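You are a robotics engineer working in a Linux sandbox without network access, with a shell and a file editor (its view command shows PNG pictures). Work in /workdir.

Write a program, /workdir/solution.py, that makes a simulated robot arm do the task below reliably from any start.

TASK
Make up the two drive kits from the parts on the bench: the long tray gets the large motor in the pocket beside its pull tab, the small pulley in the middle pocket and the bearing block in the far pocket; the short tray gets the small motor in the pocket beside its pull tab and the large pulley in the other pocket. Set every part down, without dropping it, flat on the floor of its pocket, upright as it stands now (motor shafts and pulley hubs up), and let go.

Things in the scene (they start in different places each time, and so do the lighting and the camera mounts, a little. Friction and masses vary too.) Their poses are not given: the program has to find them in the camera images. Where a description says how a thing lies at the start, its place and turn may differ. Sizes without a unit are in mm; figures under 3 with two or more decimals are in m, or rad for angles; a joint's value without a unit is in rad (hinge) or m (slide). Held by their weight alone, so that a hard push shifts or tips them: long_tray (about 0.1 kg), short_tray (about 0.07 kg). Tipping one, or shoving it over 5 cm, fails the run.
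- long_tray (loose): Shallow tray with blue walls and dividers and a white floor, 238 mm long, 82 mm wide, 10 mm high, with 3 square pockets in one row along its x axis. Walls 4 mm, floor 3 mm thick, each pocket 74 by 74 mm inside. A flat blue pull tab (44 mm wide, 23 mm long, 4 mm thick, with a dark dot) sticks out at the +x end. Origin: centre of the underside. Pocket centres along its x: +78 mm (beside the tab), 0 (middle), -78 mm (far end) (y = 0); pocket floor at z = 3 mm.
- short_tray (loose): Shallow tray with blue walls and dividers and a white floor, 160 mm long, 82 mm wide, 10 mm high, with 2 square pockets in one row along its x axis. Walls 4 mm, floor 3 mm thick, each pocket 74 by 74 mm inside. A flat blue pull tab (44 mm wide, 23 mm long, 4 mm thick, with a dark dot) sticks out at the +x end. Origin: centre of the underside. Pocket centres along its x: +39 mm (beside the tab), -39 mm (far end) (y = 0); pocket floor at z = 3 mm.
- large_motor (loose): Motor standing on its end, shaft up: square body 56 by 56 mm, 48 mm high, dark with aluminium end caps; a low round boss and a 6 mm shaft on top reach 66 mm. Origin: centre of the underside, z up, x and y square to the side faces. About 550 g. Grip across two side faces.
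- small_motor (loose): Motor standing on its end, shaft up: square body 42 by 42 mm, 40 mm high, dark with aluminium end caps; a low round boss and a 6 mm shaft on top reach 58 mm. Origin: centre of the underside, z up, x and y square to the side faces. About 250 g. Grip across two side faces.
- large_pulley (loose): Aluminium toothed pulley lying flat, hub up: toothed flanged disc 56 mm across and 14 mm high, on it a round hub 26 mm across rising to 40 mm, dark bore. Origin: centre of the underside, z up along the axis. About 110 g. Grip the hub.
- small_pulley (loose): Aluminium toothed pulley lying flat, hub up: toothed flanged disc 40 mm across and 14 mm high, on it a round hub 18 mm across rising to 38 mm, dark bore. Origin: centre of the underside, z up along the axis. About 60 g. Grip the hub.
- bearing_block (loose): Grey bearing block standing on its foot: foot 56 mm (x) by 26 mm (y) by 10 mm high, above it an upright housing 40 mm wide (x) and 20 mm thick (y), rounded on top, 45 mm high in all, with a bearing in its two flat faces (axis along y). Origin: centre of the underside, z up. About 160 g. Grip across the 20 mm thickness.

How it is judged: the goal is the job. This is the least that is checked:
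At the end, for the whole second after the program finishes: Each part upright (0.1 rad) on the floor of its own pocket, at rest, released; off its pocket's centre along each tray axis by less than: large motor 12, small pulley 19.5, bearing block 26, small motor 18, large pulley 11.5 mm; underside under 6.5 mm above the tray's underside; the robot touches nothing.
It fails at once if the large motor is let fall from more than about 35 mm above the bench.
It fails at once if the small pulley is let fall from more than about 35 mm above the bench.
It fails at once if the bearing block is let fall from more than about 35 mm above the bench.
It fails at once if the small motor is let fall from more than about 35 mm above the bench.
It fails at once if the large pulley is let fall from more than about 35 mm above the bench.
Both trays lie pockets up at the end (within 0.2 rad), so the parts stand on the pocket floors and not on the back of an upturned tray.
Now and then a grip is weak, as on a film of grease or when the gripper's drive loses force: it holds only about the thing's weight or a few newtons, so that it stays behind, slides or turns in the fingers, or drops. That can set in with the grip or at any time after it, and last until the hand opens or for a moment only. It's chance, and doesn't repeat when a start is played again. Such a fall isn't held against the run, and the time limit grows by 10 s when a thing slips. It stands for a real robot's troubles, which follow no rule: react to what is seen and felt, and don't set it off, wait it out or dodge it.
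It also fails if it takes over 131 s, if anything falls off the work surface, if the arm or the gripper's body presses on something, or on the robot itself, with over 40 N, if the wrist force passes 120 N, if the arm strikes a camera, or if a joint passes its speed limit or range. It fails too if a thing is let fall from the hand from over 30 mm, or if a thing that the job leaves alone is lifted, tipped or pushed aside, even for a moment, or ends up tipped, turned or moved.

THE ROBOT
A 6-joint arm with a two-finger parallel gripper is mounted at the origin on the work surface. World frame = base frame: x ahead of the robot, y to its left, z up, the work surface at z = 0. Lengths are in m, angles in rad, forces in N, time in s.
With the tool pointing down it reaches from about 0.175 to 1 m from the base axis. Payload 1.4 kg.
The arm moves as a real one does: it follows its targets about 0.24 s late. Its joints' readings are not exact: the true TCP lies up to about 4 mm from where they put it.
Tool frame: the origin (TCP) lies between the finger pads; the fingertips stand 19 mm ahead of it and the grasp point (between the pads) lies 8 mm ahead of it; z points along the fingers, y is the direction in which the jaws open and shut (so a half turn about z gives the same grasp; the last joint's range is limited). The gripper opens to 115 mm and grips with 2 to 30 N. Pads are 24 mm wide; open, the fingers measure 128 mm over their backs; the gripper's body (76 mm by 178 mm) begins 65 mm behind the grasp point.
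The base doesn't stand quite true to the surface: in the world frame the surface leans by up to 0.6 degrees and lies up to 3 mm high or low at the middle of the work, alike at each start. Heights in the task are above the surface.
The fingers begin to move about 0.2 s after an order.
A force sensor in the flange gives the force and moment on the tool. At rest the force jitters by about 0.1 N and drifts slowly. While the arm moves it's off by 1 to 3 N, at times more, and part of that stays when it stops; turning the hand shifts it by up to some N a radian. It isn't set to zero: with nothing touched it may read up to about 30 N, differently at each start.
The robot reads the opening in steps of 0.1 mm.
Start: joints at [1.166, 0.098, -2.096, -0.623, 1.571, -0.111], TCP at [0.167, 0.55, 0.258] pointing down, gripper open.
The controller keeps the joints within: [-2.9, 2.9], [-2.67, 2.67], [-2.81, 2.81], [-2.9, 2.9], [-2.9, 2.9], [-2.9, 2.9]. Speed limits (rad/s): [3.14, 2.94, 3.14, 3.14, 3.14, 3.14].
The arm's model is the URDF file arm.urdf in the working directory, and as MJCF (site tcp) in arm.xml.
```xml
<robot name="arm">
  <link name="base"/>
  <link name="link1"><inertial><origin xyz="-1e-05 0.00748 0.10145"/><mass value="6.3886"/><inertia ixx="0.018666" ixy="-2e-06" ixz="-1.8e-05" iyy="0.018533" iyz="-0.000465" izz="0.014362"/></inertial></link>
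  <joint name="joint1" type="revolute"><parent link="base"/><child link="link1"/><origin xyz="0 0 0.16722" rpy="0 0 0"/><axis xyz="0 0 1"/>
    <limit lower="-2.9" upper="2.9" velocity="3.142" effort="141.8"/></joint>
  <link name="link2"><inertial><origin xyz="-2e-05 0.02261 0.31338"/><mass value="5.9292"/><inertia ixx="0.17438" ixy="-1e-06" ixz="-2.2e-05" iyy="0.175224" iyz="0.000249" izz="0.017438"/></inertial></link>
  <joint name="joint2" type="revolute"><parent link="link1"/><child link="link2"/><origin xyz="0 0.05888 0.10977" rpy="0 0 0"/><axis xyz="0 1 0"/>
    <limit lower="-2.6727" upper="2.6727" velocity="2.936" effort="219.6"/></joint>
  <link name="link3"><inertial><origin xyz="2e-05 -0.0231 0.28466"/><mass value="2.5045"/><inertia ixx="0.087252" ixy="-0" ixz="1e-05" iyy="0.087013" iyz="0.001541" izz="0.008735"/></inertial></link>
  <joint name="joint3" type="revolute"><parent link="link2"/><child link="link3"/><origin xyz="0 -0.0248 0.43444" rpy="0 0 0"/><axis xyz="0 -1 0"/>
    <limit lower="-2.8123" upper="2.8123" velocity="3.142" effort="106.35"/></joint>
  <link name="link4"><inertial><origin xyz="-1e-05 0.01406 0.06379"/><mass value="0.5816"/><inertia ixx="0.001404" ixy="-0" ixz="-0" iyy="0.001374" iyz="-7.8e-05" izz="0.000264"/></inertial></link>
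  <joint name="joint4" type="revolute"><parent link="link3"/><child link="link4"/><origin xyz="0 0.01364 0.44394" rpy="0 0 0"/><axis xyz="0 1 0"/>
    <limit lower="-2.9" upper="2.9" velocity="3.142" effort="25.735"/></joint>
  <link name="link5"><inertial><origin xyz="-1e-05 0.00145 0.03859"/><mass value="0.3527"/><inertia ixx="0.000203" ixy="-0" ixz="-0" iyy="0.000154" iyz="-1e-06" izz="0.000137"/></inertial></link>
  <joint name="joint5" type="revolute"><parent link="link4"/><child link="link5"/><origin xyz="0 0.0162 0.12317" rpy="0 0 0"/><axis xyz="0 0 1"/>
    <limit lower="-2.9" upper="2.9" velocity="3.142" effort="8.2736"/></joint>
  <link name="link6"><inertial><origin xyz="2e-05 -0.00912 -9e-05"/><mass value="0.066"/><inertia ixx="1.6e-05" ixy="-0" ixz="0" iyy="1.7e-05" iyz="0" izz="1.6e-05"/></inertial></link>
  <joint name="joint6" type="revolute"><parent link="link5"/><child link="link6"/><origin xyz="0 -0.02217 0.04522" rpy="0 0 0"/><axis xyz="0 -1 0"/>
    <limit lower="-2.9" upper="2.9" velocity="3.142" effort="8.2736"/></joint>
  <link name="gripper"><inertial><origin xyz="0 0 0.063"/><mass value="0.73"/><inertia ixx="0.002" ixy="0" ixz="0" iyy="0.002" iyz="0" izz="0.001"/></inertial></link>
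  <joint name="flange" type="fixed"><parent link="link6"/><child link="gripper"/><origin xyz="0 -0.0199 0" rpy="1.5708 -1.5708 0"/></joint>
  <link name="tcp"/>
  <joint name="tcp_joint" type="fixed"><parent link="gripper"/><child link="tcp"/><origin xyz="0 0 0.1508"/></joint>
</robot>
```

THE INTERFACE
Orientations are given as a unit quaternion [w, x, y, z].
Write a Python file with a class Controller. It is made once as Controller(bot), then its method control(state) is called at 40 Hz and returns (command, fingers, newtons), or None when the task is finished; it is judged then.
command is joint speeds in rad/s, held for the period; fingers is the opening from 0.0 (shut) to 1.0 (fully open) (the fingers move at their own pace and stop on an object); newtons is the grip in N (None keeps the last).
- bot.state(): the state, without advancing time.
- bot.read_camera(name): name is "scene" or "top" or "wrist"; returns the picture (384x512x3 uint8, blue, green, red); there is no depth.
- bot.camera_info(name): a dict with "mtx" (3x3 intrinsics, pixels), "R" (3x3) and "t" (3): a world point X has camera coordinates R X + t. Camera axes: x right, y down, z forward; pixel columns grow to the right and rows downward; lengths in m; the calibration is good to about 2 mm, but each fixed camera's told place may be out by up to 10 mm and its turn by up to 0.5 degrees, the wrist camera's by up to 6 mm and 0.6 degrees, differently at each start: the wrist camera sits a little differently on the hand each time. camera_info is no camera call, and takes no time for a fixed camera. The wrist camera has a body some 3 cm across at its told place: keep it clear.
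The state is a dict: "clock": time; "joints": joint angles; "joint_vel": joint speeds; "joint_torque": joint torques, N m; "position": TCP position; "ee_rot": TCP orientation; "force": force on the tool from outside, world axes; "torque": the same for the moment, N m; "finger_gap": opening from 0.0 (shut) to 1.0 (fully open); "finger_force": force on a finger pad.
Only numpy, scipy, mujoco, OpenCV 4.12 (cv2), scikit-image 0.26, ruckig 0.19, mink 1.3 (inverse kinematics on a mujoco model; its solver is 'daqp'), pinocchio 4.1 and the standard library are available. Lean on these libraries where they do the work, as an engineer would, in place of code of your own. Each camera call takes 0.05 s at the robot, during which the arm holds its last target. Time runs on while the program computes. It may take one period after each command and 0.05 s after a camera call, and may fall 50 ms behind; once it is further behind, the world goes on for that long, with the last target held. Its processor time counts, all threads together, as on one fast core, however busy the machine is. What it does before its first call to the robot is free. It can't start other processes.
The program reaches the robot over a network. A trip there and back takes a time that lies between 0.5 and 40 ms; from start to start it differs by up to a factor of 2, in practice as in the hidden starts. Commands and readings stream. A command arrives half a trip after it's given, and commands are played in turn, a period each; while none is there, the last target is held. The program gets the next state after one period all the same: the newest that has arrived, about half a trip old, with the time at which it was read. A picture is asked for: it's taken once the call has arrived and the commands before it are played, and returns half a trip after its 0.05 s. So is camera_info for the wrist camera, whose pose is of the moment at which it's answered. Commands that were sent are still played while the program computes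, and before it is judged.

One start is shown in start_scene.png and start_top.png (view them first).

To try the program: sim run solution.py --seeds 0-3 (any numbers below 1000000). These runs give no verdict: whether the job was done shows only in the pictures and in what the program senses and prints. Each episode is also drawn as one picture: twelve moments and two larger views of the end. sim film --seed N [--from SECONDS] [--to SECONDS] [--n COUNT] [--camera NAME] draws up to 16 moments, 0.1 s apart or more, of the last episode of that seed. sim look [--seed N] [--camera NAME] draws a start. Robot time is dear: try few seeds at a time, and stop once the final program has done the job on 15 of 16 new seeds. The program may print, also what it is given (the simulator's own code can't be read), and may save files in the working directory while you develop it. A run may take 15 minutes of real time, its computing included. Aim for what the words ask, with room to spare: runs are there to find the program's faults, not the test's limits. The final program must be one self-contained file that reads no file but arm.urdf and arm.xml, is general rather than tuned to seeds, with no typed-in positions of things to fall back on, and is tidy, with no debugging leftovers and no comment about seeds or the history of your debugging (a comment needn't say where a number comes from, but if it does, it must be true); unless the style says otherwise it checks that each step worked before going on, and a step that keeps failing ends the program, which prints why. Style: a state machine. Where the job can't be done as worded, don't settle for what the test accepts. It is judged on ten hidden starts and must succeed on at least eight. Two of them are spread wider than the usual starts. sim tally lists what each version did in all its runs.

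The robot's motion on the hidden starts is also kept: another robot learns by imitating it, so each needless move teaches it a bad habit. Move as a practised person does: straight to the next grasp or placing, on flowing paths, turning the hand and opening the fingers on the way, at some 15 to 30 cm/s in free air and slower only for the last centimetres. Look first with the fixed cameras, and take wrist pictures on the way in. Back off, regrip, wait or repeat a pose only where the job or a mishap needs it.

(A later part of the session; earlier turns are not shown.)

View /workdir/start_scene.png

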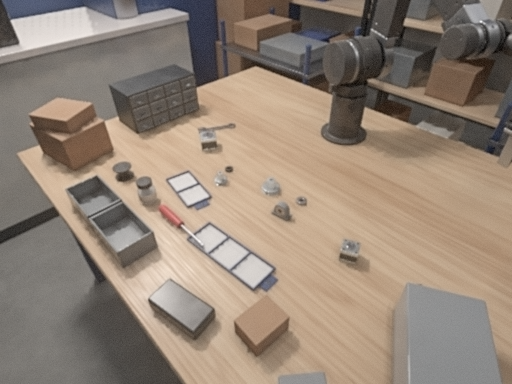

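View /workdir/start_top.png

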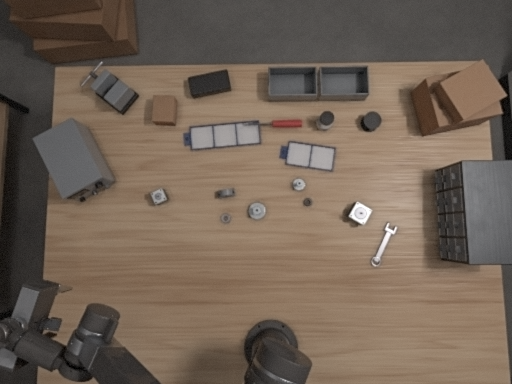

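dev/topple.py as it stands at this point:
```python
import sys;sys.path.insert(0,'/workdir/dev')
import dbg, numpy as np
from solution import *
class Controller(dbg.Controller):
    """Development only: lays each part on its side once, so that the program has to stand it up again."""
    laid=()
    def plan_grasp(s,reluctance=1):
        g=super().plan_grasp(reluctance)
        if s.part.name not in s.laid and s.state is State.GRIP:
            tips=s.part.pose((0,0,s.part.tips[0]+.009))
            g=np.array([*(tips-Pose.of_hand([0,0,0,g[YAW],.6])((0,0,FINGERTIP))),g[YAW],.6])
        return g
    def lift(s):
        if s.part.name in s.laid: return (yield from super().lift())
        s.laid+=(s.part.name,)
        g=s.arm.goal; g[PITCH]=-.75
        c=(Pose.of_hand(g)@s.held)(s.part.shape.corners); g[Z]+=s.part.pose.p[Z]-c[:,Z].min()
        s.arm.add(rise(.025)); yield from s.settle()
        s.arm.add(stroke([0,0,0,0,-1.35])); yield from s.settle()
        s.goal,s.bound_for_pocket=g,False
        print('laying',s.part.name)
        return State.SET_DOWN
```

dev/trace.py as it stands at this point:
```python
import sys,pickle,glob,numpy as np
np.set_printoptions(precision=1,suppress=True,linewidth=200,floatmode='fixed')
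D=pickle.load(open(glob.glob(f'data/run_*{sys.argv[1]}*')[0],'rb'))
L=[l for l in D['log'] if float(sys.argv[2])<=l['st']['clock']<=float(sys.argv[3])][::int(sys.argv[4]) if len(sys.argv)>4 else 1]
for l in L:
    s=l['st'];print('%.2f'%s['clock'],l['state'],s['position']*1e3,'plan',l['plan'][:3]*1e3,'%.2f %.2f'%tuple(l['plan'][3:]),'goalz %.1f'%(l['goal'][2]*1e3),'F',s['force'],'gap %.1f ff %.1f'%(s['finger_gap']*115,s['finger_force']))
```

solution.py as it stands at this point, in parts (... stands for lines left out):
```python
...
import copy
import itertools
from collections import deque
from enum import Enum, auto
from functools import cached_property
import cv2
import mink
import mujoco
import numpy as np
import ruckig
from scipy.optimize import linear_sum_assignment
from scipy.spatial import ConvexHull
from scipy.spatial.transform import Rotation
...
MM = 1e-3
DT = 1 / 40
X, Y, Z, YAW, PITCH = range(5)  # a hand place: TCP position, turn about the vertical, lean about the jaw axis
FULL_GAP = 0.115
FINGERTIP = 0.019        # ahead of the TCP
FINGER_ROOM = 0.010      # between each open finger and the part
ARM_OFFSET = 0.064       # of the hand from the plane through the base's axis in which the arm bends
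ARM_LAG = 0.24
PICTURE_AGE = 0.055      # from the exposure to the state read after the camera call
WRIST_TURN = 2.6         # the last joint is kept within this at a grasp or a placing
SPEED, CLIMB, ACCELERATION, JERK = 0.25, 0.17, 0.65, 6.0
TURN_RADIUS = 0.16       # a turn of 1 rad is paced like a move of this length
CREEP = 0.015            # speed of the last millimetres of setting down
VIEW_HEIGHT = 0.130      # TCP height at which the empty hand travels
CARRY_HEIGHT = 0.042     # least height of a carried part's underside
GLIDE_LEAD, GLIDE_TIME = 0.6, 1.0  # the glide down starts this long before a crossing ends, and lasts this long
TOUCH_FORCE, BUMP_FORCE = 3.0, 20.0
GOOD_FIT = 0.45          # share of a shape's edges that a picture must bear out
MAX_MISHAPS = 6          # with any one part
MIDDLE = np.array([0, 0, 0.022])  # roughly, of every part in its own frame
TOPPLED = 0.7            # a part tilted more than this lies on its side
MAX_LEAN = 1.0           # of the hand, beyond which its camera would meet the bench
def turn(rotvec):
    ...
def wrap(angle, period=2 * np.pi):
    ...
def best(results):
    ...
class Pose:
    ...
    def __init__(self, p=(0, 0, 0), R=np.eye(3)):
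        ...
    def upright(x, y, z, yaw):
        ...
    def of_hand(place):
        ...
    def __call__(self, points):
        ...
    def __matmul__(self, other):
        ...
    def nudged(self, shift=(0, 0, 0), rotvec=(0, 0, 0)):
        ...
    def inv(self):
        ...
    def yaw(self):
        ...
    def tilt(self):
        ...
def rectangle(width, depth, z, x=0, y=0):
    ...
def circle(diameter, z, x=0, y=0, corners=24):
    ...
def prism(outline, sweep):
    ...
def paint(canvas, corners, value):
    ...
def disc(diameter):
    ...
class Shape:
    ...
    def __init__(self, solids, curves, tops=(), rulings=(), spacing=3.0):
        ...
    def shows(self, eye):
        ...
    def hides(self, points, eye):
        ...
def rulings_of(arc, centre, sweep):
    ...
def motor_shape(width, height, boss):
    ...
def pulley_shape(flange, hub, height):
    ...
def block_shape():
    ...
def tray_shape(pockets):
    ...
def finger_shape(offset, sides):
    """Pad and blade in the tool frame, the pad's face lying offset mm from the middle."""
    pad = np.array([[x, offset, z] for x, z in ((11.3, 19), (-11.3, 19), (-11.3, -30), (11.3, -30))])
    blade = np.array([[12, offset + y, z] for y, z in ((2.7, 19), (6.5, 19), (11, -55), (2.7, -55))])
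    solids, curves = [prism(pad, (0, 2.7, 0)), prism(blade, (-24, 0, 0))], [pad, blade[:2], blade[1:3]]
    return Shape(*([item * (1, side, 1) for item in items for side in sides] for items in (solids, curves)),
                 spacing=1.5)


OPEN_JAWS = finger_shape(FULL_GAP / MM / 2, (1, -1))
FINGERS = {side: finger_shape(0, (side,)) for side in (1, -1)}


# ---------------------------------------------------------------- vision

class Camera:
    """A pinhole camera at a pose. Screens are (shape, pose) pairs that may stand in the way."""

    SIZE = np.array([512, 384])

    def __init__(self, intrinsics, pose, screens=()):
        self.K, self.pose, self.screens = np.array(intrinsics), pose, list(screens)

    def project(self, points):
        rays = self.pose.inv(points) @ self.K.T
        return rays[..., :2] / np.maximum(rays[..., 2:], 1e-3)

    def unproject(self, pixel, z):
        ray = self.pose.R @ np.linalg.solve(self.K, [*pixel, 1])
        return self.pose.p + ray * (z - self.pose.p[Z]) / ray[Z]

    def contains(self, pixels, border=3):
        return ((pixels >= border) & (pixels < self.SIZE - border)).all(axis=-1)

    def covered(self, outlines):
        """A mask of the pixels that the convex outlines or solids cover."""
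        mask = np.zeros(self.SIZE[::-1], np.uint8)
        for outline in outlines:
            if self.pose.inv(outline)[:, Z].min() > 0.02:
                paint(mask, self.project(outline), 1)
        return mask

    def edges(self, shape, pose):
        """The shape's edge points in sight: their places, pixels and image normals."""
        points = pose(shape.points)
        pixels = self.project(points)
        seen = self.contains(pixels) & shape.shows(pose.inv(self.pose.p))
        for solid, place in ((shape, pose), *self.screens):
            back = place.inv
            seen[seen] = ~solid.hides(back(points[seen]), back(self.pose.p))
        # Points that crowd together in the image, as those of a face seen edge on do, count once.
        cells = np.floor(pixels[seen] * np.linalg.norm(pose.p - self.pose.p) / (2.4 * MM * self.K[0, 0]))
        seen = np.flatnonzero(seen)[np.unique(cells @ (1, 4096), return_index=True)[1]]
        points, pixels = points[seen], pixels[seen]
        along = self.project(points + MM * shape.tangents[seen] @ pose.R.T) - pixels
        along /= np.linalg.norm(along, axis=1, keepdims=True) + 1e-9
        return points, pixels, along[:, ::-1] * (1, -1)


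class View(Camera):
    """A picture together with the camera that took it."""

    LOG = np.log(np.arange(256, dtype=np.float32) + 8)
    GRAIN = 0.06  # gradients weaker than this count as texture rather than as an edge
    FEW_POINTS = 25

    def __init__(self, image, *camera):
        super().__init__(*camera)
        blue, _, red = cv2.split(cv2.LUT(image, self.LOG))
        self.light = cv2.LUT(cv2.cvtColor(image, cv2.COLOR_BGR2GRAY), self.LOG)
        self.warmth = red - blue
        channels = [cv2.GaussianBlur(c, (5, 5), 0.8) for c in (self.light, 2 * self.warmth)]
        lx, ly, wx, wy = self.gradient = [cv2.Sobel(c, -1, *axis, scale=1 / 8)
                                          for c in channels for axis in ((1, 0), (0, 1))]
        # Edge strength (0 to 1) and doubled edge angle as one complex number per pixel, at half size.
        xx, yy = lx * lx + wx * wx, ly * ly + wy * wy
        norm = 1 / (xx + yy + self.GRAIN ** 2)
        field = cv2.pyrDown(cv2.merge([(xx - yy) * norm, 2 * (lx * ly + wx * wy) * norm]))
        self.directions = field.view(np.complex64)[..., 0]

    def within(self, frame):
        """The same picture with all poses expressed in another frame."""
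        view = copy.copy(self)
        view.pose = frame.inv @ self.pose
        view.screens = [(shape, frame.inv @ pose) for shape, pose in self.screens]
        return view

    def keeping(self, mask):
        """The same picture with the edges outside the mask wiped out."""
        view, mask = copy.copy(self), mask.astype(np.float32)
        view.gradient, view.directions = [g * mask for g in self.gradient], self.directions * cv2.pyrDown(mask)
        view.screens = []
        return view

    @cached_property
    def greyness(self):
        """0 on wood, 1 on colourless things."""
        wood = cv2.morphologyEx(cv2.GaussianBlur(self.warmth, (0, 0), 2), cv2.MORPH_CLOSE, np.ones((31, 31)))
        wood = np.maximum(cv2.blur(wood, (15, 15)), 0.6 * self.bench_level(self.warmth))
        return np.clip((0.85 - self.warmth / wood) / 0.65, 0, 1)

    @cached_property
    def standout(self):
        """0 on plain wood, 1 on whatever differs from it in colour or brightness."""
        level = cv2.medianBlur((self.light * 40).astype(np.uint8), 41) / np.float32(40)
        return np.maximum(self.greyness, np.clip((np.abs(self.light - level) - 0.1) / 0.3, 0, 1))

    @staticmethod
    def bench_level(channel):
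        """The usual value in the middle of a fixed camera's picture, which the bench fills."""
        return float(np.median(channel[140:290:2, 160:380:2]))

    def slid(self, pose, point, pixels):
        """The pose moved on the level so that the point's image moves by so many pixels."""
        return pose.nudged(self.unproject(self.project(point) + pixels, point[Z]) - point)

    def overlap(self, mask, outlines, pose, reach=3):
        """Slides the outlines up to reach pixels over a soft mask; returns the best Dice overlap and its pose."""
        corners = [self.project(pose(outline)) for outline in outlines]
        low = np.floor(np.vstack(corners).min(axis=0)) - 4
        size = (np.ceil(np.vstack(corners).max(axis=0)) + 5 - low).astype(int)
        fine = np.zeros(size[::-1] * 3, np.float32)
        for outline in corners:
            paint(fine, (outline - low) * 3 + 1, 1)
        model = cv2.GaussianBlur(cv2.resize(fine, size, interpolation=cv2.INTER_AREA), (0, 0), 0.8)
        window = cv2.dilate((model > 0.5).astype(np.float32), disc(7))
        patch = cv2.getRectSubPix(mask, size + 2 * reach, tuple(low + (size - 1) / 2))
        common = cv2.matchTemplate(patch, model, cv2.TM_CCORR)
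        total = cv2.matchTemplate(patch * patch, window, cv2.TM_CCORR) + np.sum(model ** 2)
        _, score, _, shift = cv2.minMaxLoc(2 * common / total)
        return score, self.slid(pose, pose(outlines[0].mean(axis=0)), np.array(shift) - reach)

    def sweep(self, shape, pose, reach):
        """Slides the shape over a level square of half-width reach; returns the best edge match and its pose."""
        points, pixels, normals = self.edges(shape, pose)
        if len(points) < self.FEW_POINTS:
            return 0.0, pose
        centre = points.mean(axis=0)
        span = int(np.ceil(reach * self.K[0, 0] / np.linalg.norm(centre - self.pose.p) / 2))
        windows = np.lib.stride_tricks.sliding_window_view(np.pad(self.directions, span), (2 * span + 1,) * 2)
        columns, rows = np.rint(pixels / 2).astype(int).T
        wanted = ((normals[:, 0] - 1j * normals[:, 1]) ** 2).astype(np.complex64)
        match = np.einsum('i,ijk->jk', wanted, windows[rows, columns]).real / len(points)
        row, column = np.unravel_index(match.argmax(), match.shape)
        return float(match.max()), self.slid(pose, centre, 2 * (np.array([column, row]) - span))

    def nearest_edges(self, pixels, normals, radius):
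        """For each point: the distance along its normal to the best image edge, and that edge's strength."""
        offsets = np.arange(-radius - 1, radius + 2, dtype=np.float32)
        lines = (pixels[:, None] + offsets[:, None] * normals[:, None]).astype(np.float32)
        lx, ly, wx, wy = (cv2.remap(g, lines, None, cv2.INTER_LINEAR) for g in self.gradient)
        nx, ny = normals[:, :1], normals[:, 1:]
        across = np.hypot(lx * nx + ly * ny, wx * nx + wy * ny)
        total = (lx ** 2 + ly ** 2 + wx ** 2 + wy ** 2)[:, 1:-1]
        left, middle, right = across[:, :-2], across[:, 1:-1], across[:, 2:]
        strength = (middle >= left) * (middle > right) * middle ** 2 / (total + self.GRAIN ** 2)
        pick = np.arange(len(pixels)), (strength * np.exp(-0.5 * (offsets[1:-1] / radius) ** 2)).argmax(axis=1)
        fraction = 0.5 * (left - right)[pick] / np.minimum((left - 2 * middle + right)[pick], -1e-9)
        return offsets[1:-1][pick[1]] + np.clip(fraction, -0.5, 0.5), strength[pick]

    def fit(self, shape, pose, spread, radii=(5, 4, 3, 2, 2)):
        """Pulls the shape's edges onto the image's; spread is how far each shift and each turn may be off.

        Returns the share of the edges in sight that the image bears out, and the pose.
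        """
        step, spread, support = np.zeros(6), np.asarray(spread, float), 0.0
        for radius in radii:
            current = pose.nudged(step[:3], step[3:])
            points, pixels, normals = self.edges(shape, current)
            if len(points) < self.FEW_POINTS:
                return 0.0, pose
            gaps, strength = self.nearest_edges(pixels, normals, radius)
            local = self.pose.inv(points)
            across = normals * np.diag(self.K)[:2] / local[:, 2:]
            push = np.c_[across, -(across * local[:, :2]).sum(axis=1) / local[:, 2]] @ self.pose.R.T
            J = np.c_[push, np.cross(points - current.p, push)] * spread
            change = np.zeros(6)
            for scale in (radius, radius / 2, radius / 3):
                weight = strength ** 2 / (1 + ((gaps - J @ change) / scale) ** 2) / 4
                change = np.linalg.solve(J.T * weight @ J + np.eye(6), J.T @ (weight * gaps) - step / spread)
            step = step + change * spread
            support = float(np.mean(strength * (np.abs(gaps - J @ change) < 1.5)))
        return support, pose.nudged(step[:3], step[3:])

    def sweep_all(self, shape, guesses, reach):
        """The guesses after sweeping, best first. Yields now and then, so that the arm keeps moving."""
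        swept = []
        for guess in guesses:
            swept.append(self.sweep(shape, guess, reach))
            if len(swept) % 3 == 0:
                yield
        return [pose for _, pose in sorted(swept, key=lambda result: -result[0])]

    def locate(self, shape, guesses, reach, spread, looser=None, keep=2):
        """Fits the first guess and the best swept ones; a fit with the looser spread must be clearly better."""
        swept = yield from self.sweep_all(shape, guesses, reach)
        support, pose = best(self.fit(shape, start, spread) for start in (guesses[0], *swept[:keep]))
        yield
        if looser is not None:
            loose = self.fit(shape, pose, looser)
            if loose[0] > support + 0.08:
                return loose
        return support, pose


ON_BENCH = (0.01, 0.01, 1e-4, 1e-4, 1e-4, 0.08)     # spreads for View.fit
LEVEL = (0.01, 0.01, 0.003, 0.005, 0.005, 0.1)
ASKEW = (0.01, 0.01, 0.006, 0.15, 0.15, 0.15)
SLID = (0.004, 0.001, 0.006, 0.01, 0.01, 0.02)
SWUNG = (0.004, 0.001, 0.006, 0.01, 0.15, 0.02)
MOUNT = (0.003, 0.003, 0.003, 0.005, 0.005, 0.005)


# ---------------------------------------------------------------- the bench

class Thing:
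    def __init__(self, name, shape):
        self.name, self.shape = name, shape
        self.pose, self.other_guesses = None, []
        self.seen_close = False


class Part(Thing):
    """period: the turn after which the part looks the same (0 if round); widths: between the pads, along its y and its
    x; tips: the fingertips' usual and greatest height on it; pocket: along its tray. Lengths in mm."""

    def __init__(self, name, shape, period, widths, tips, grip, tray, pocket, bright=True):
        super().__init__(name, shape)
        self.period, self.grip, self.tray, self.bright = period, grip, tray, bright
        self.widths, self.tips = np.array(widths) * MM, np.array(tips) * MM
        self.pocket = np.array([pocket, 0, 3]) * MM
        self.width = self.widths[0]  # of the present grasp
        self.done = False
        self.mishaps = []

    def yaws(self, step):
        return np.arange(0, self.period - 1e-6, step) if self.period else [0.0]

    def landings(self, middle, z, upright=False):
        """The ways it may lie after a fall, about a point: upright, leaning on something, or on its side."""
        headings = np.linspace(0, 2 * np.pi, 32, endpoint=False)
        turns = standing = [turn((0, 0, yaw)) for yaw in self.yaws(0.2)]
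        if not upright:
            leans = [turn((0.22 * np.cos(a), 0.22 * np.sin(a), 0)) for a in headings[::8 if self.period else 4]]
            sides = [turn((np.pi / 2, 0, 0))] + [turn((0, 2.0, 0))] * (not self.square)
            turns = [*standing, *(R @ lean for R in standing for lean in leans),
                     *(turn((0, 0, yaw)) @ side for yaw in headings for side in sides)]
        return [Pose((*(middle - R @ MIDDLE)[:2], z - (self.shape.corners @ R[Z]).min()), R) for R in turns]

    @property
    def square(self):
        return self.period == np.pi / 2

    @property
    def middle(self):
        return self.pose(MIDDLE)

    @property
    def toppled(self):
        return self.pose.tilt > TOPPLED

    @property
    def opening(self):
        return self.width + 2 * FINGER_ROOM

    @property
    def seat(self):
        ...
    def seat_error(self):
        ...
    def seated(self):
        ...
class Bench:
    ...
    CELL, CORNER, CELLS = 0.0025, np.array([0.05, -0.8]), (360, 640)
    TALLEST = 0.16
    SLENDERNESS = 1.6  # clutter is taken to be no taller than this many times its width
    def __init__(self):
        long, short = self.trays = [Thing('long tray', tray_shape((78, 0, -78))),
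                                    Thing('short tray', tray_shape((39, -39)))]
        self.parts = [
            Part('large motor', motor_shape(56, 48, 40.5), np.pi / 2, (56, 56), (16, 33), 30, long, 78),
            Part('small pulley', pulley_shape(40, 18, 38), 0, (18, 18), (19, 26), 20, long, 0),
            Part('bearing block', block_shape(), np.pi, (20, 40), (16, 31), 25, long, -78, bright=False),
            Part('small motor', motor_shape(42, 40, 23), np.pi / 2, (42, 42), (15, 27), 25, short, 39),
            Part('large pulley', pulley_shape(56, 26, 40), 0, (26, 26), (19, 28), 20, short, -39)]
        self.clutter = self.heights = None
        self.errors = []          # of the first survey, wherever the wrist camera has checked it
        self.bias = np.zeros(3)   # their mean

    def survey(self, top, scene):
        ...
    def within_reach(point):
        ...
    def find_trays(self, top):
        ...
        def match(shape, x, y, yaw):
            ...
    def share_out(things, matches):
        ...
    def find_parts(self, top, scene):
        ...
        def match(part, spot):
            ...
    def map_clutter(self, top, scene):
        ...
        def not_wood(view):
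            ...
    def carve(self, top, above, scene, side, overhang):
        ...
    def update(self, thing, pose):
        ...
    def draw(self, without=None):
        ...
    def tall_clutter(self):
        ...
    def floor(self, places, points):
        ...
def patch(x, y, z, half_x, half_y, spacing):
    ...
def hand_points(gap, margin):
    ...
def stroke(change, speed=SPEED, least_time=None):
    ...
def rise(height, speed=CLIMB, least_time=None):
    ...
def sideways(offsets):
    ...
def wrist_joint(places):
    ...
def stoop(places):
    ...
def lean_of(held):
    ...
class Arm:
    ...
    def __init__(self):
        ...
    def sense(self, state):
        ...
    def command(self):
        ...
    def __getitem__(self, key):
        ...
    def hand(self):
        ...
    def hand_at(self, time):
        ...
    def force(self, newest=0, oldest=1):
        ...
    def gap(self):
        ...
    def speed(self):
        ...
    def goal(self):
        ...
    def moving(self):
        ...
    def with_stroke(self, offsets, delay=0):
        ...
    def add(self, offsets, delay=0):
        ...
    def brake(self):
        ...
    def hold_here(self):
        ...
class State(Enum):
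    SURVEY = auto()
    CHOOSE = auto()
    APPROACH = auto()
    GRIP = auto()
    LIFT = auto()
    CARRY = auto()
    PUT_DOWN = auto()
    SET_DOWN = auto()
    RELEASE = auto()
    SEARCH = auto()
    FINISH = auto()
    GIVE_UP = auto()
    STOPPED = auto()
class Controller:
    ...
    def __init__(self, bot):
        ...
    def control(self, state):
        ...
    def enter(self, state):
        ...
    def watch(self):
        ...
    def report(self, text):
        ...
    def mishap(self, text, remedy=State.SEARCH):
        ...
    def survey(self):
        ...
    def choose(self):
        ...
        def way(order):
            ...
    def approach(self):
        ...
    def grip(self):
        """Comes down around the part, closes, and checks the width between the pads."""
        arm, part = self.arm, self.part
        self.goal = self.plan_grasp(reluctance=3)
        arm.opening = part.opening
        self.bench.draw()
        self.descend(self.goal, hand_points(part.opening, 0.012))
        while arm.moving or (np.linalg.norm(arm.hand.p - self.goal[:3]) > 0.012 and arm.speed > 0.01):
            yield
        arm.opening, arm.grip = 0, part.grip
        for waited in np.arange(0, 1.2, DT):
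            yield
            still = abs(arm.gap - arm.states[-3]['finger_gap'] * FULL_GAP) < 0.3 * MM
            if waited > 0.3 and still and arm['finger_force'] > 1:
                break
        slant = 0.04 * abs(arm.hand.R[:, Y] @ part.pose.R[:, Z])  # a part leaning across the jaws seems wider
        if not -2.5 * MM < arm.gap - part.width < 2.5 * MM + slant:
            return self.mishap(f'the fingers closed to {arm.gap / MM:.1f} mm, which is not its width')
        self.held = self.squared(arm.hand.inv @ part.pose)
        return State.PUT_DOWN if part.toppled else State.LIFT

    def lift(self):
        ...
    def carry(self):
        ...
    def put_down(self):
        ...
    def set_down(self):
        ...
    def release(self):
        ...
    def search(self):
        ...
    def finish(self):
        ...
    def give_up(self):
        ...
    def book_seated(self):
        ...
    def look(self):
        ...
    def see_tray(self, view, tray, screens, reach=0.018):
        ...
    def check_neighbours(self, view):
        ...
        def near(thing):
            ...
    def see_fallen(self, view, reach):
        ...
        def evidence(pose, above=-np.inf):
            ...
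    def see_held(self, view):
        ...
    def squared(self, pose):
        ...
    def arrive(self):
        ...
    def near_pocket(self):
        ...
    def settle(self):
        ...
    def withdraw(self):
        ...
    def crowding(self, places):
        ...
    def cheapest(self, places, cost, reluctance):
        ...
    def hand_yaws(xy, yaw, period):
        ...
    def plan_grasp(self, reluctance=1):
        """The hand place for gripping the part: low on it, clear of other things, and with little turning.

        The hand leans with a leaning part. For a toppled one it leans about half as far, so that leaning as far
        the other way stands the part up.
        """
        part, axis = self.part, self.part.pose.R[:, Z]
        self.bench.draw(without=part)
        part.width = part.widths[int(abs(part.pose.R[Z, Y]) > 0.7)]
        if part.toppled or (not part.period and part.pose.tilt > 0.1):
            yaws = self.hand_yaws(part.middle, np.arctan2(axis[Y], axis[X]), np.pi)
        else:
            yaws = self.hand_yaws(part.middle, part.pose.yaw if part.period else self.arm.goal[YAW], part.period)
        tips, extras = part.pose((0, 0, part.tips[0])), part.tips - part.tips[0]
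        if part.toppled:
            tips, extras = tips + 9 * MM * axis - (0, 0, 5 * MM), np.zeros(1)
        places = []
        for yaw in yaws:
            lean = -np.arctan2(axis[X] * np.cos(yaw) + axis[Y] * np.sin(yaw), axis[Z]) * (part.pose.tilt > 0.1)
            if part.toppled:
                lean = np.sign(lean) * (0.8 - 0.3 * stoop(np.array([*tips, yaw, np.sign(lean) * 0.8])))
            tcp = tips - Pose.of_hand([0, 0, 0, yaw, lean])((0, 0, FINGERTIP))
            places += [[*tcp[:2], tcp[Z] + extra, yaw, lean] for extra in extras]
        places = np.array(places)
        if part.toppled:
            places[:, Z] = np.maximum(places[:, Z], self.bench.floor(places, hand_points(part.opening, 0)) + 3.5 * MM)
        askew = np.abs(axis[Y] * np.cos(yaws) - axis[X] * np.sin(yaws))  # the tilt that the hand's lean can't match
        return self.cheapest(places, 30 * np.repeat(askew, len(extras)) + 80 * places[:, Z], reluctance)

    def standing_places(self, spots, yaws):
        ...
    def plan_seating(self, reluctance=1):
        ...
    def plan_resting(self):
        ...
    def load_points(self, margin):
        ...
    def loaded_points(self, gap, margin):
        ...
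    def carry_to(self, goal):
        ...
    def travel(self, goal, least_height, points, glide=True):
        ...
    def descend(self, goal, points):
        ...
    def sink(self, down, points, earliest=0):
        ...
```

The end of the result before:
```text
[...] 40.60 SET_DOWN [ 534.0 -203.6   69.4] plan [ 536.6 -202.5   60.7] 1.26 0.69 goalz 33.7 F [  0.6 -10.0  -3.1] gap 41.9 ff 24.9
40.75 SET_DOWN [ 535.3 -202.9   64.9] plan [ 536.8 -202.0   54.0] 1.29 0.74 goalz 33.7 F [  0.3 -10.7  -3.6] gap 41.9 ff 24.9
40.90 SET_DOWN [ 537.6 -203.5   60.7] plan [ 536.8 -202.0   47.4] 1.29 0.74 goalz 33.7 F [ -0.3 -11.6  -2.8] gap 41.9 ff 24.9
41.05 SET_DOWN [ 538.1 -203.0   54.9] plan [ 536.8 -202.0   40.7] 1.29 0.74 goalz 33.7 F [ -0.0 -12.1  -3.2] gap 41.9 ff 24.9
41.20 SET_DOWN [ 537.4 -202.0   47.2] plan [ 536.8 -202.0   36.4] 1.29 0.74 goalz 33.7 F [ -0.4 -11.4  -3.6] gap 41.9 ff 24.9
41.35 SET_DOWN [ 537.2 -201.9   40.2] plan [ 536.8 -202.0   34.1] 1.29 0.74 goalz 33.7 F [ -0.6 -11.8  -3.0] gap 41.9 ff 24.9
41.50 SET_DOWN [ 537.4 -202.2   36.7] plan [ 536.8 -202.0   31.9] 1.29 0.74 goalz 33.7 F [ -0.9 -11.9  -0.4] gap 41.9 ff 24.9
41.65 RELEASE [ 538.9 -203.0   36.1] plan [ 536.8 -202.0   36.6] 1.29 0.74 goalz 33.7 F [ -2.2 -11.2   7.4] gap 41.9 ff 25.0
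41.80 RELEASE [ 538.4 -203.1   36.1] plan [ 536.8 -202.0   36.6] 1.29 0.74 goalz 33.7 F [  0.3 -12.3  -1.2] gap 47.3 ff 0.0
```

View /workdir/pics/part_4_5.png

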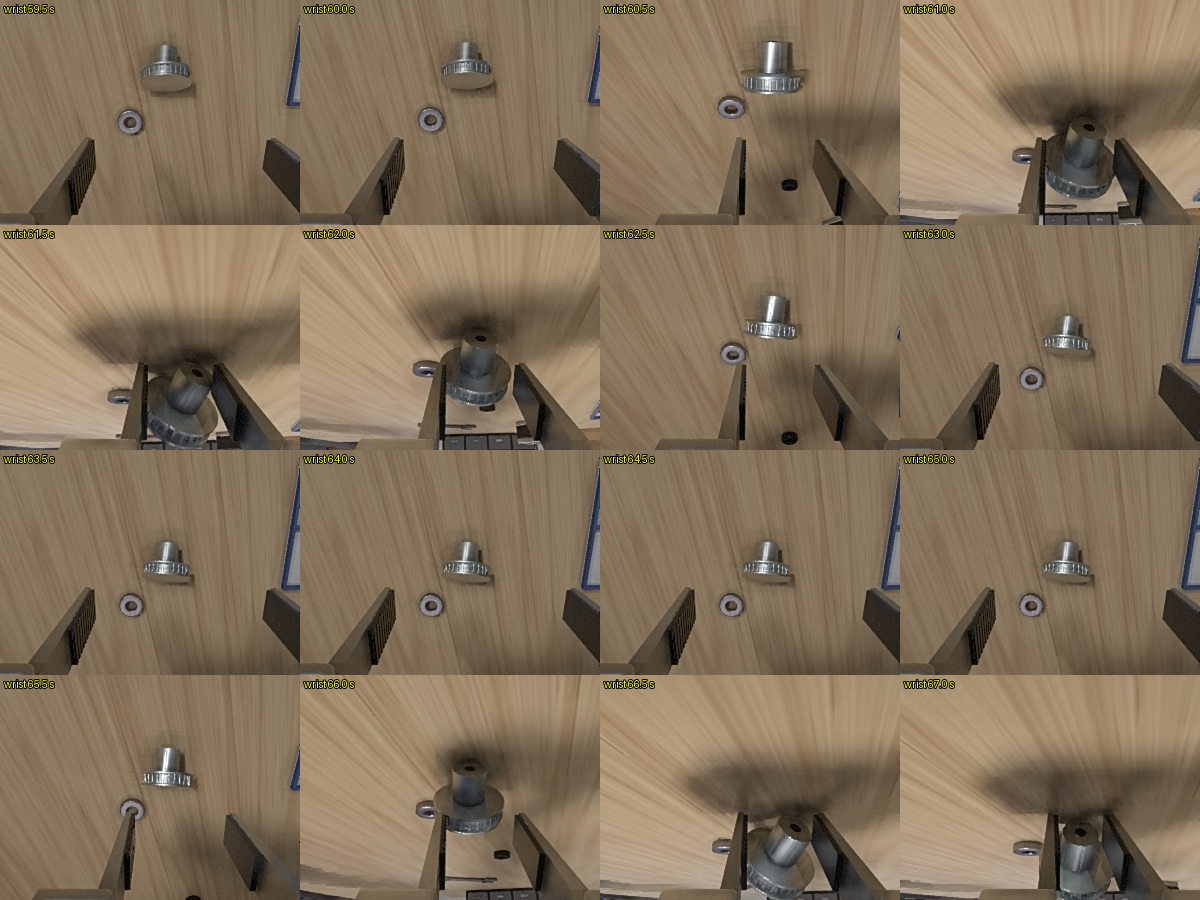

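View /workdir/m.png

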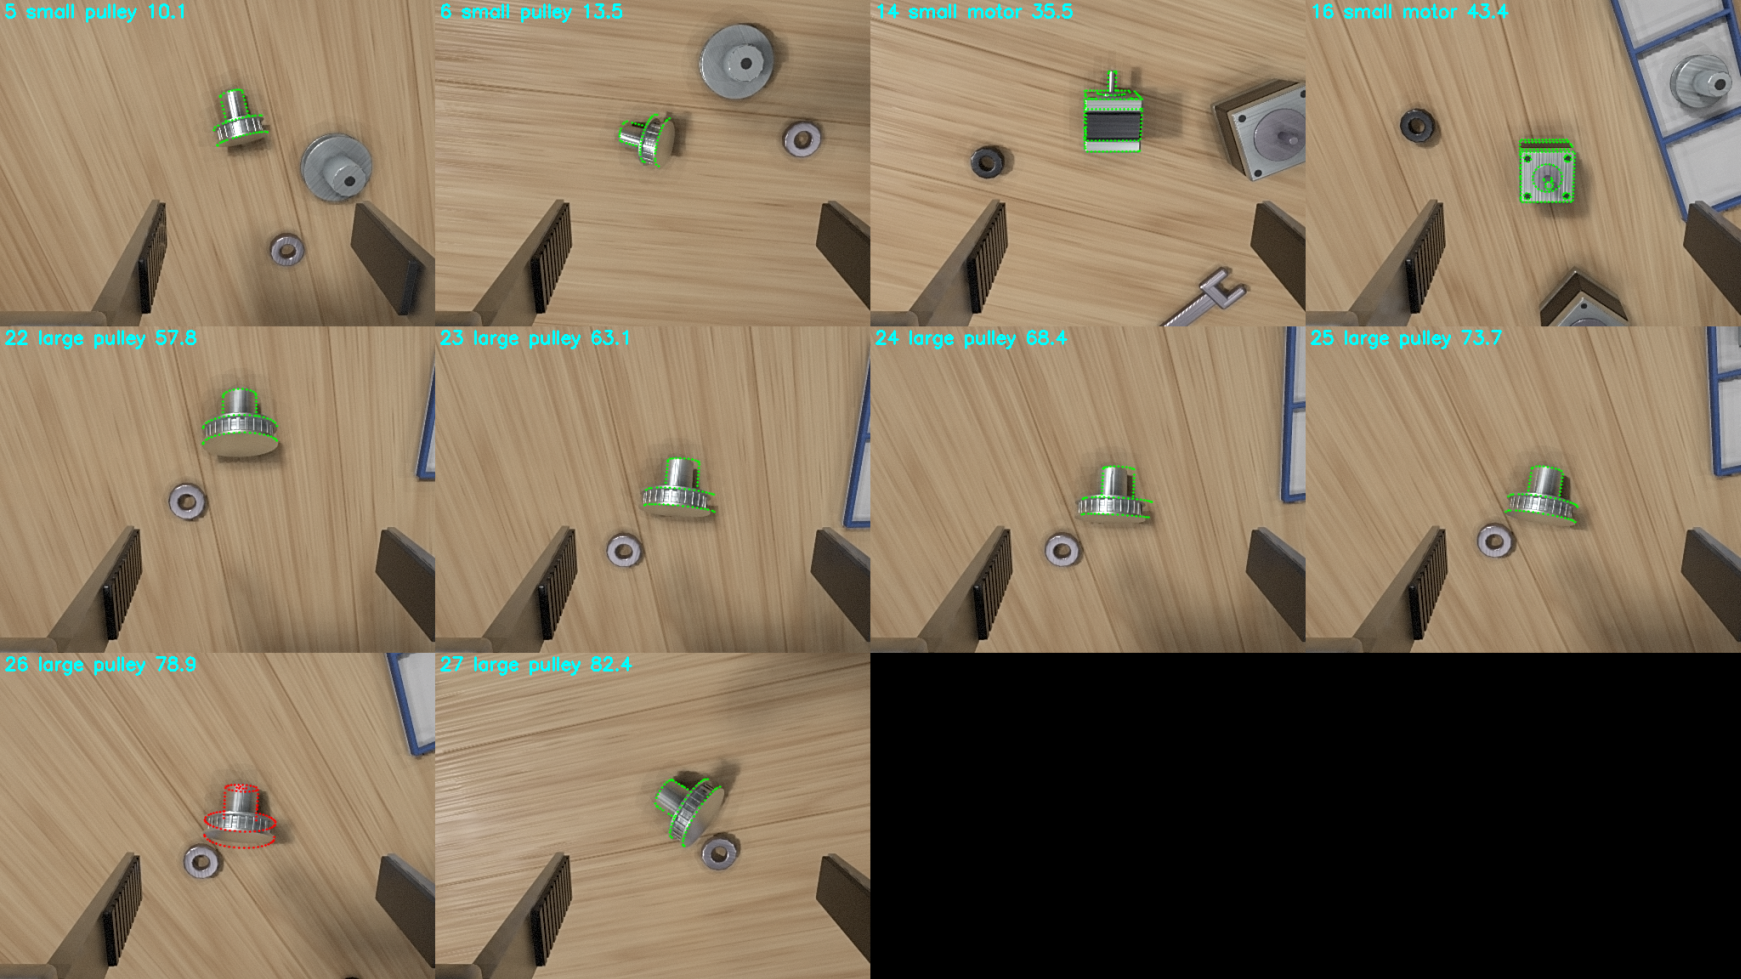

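```bash
cd /workdir && python - <<'E'
s=open('solution.py').read()
def rep(a,b):
    global s
    assert s.count(a)==1,(s.count(a),a)
    s=s.replace(a,b)
rep("""        self.width = self.widths[0]  # of the present grasp
""","""        self.width = self.opening = None  # of the present grasp
""")
rep("""    @property
    def opening(self):
        return self.width + 2 * FINGER_ROOM

""","")
rep("""    @property
    def square(self):
""","""    def size_grasp(self):
        \"\"\"Sets the width between the pads, and the opening; around a toppled part that clears the whole of it.\"\"\"
        across = X if abs(self.pose.R[Z, Y]) > 0.7 else Y
        self.width = self.widths[across]
        self.opening = 2 * FINGER_ROOM + (np.ptp(self.shape.corners[:, across]) if self.toppled else self.width)

    @property
    def square(self):
""")
rep("        part.width = part.widths[int(abs(part.pose.R[Z, Y]) > 0.7)]\n","        part.size_grasp()\n")
rep("(20, 40), (16, 31)","(40, 20), (16, 31)")
rep("between the pads, along its y and its\n    x;","between the pads, along its x and its\n    y;")
rep("""        slant = 0.04 * abs(arm.hand.R[:, Y] @ part.pose.R[:, Z])  # a part leaning across the jaws seems wider
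        if not -2.5 * MM < arm.gap - part.width < 2.5 * MM + slant:
            return self.mishap(f'the fingers closed to {arm.gap / MM:.1f} mm, which is not its width')
""","""        slant = 0.04 * abs(arm.hand.R[:, Y] @ part.pose.R[:, Z])  # a part leaning across the jaws seems wider
        if abs(arm.gap - part.width) > (5 if part.toppled else 2.5) * MM + slant:
            return self.mishap(f'the fingers closed to {arm.gap / MM:.1f} mm, which is not its width')
        part.width = min(part.width, arm.gap)
""")
open('solution.py','w').write(s)
E
sed -i "s/    laid=()/    laid=('small pulley','small motor')/" dev/topple.py
sim run dev/topple.py --seeds 5
```

```text
seed 5: ran (102.36 s, 1.21 s of it while the program computed)
  peaks (forces smoothed over 0.04 s; joint_speed as a share of its limit): {'wrist_N': 32.62, 'joint_speed': 0.76}
  printed:
    tag 18359617_31798
      8.4 s  small pulley: seated, -0.8 and -2.5 mm off the centre
     15.1 s  small motor: seated, -0.3 and -2.9 mm off the centre
    laying large pulley
     22.1 s  large pulley: is not to be seen where it was let go
       found 0.70 tilt 2.10
     36.0 s  large pulley: seated, +0.3 and -2.0 mm off the centre
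    laying bearing block
     43.0 s  bearing block: is not to be seen where it was let go
       found 0.65 tilt 1.96
     51.5 s  bearing block: slipped out of the fingers
       found 0.46 tilt 0.15
       found 0.58 tilt 1.94
     69.9 s  bearing block: slid 16 mm in the fingers
     76.8 s  bearing block: seated, -1.2 and -1.5 mm off the centre
    laying large motor
     84.0 s  large motor: is not to be seen where it was let go
       found 0.68 tilt 1.59
     92.8 s  large motor: is not to be seen where it was let go
       found 0.78 tilt 0.00
     99.9 s  large motor: seated, -1.9 and -2.6 mm off the centre
    101.0 s  both kits are made up
seed 5 drawn, picture: /workdir/pics/film_35_5.png
1 run
```

View /workdir/pics/film_35_5.png

```bash
cd /workdir && OMP_NUM_THREADS=1 python dev/trace.py 18359617 48.2 52 5; cat dev/show.py | head -30
```

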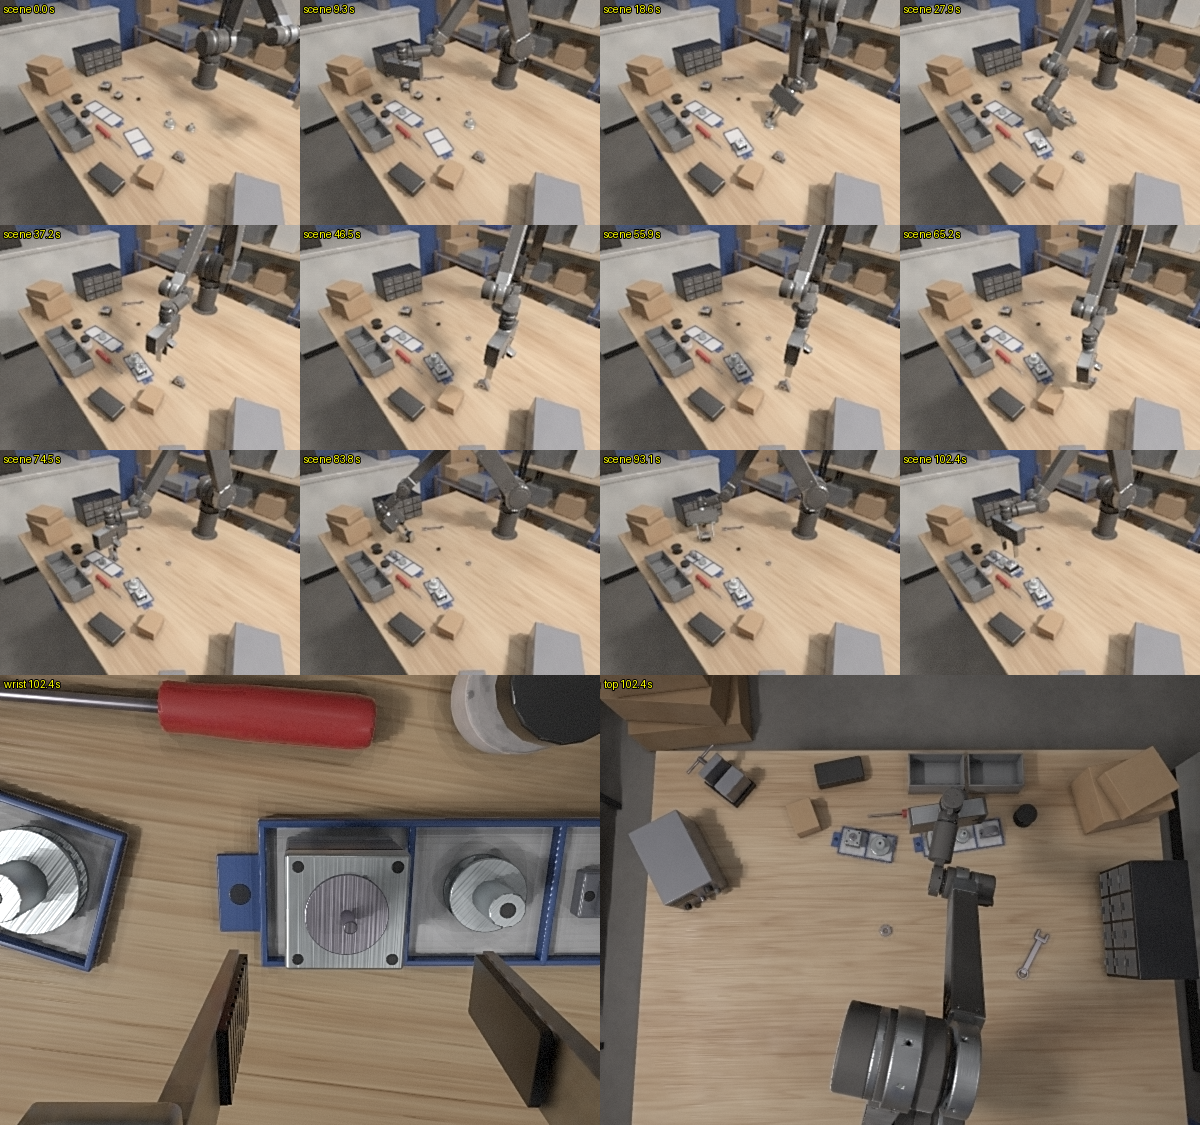

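```text
48.20 SEARCH [570.1 357.4 160.8] plan [569.4 357.0 160.0] -1.29 0.00 goalz 0.0 F [  4.6 -12.4  -1.3] gap 114.9 ff 0.0
48.33 SEARCH [570.1 357.4 160.8] plan [569.4 357.0 160.0] -1.29 0.00 goalz 0.0 F [  4.7 -12.4  -1.4] gap 114.9 ff 0.0
48.45 GRIP [570.1 357.4 160.8] plan [569.4 356.9 160.0] -1.29 -0.00 goalz 29.8 F [  4.8 -12.3  -1.4] gap 114.9 ff 0.0
48.58 GRIP [570.1 357.4 160.8] plan [570.3 354.6 160.0] -1.28 -0.05 goalz 29.8 F [  4.4 -12.6  -1.2] gap 114.9 ff 0.0
48.70 GRIP [570.1 358.3 160.9] plan [572.6 348.9 156.7] -1.26 -0.15 goalz 29.8 F [  5.2 -12.2  -1.1] gap 106.3 ff 0.0
48.83 GRIP [571.0 356.2 159.8] plan [576.2 339.8 143.8] -1.22 -0.32 goalz 29.8 F [  4.2 -12.8  -0.5] gap 87.4 ff 0.0
48.95 GRIP [573.2 351.1 156.3] plan [580.3 329.3 123.4] -1.19 -0.51 goalz 29.8 F [  3.9 -14.0  -2.7] gap 67.7 ff 0.0
49.08 GRIP [576.3 342.4 143.8] plan [583.7 320.7 102.2] -1.16 -0.67 goalz 29.8 F [  5.4 -11.7  -0.9] gap 49.2 ff 0.0
49.20 GRIP [579.6 332.0 124.1] plan [585.7 315.5  80.9] -1.14 -0.77 goalz 29.8 F [  5.8 -13.6  -2.6] gap 45.7 ff 0.0
49.33 GRIP [582.4 322.8 102.6] plan [586.4 313.7  59.7] -1.13 -0.80 goalz 29.8 F [  6.4 -14.3  -3.8] gap 45.5 ff 0.0
49.45 GRIP [585.7 317.1  82.4] plan [586.4 313.6  40.8] -1.13 -0.80 goalz 29.8 F [  8.1 -14.3  -3.5] gap 45.3 ff 0.0
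49.58 GRIP [586.9 314.7  62.1] plan [586.4 313.6  31.2] -1.13 -0.80 goalz 29.8 F [  7.7 -15.0  -4.2] gap 45.3 ff 0.0
49.70 GRIP [586.6 314.0  44.6] plan [586.4 313.6  29.8] -1.13 -0.80 goalz 29.8 F [  7.6 -14.5  -5.0] gap 45.3 ff 0.0
49.83 GRIP [586.4 314.1  34.9] plan [586.4 313.6  29.8] -1.13 -0.80 goalz 29.8 F [  7.1 -15.2  -4.8] gap 45.3 ff 0.0
49.95 GRIP [587.1 314.2  32.7] plan [586.4 313.6  29.8] -1.13 -0.80 goalz 29.8 F [  6.7 -15.0  -4.8] gap 45.3 ff 0.0
50.08 GRIP [587.7 314.2  32.5] plan [586.4 313.6  29.8] -1.13 -0.80 goalz 29.8 F [  6.5 -15.2  -4.8] gap 33.2 ff 0.0
50.20 GRIP [587.8 314.2  32.0] plan [586.4 313.6  29.8] -1.13 -0.80 goalz 29.8 F [  5.4 -16.4  -1.5] gap 19.9 ff 24.8
50.33 SET_DOWN [588.0 314.2  32.0] plan [586.4 313.6  31.8] -1.13 -0.80 goalz 28.6 F [  4.7 -16.3   1.0] gap 19.9 ff 24.9
50.45 SET_DOWN [588.0 314.0  31.5] plan [586.4 313.7  42.6] -1.13 -0.79 goalz 28.6 F [  7.3 -14.5  -4.1] gap 19.9 ff 13.7
50.58 SET_DOWN [587.0 313.4  32.5] plan [585.7 314.6  57.6] -1.13 -0.74 goalz 28.6 F [  6.6 -15.2  -7.8] gap 19.9 ff 13.7
50.70 SET_DOWN [586.7 312.5  41.8] plan [584.4 316.5  64.8] -1.13 -0.62 goalz 28.6 F [  5.6 -14.3  -7.0] gap 19.9 ff 13.7
50.83 SET_DOWN [587.1 313.4  55.2] plan [582.3 319.4  67.1] -1.13 -0.44 goalz 28.6 F [  8.8 -14.8  -5.5] gap 19.7 ff 13.7
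50.95 SET_DOWN [585.9 315.3  62.9] plan [580.0 322.5  67.3] -1.13 -0.25 goalz 28.6 F [  7.1 -15.0  -5.5] gap 19.5 ff 13.7
51.08 SET_DOWN [583.2 318.2  65.5] plan [577.8 325.7  67.3] -1.13 -0.05 goalz 28.6 F [  5.7 -14.5  -4.2] gap 19.3 ff 13.7
51.20 SET_DOWN [580.8 321.6  66.4] plan [575.5 328.8  67.3] -1.13 0.14 goalz 28.6 F [  5.5 -14.3  -3.3] gap 19.3 ff 13.7
51.33 SET_DOWN [578.2 324.5  66.3] plan [573.3 332.0  67.3] -1.13 0.34 goalz 28.6 F [  5.0 -10.2  -1.7] gap 19.1 ff 13.7
51.45 SET_DOWN [575.9 327.4  67.1] plan [571.0 335.1  67.2] -1.13 0.53 goalz 28.6 F [  4.1 -10.7  -1.5] gap 17.8 ff 14.0
51.58 SEARCH [574.4 330.3  68.0] plan [569.8 336.8  68.4] -1.13 0.63 goalz 0.0 F [  4.3 -10.3  -0.9] gap 1.3 ff 0.1
51.70 SEARCH [572.1 334.2  67.9] plan [569.8 337.1  79.2] -1.13 0.59 goalz 0.0 F [ 3.3 -9.0  2.2] gap 1.1 ff 1.6
51.83 SEARCH [569.9 337.2  69.9] plan [569.6 337.9  98.7] -1.13 0.48 goalz 0.0 F [ 2.4 -8.8 -2.1] gap 16.5 ff 0.1
51.95 SEARCH [569.2 338.4  79.7] plan [569.4 339.2 120.0] -1.13 0.32 goalz 0.0 F [ 3.7 -8.1 -2.1] gap 36.0 ff 0.0
import sys,pickle,glob,numpy as np,cv2
np.set_printoptions(precision=1,suppress=True,linewidth=200)
f=glob.glob(f'data/run_*{sys.argv[1]}*')[0];D=pickle.load(open(f,'rb'))
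t0,t1=(float(sys.argv[2]),float(sys.argv[3])) if len(sys.argv)>2 else (0,999)
ims=[]
for i,p in enumerate(D['pics']):
    if i<3 or not t0<=p['st']['clock']<=t1:continue
    im=cv2.convertScaleAbs(p['im'],alpha=1.25)
    for r in D['rec']:
        if r['pic']==i:
            for q in r['px']: cv2.circle(im,tuple(np.rint(q*16).astype(int)),14,(0,255,0) if r['support']>.45 else (0,0,255),-1,cv2.LINE_AA,4)
            print(i,round(p['st']['clock'],2),p['state'],r['name'],round(r['support'],2),len(r['px']),r['n'],r['p']*1e3,(r['p']-r['g'])*1e3,'tilt',np.degrees(r['R'][:2,2]),'dyaw',np.degrees(cv2.Rodrigues(r['R']@r['gR'].T)[0][2]))
    cv2.putText(im,f"{i} {p['state']} {p['st']['clock']:.1f}",(5,20),0,.7,(255,255,0),2);ims.append(im)
while len(ims)%4: ims.append(ims[0]*0)
cv2.imwrite('m.png',cv2.resize(np.vstack([np.hstack(ims[i:i+4]) for i in range(0,len(ims),4)]),None,fx=.85,fy=.85,interpolation=cv2.INTER_AREA))
print('slow ticks',[(round(l['st']['clock'],1),l['state'],round(l['cpu']*1e3)) for l in D['log'] if l['cpu']>.025])
```

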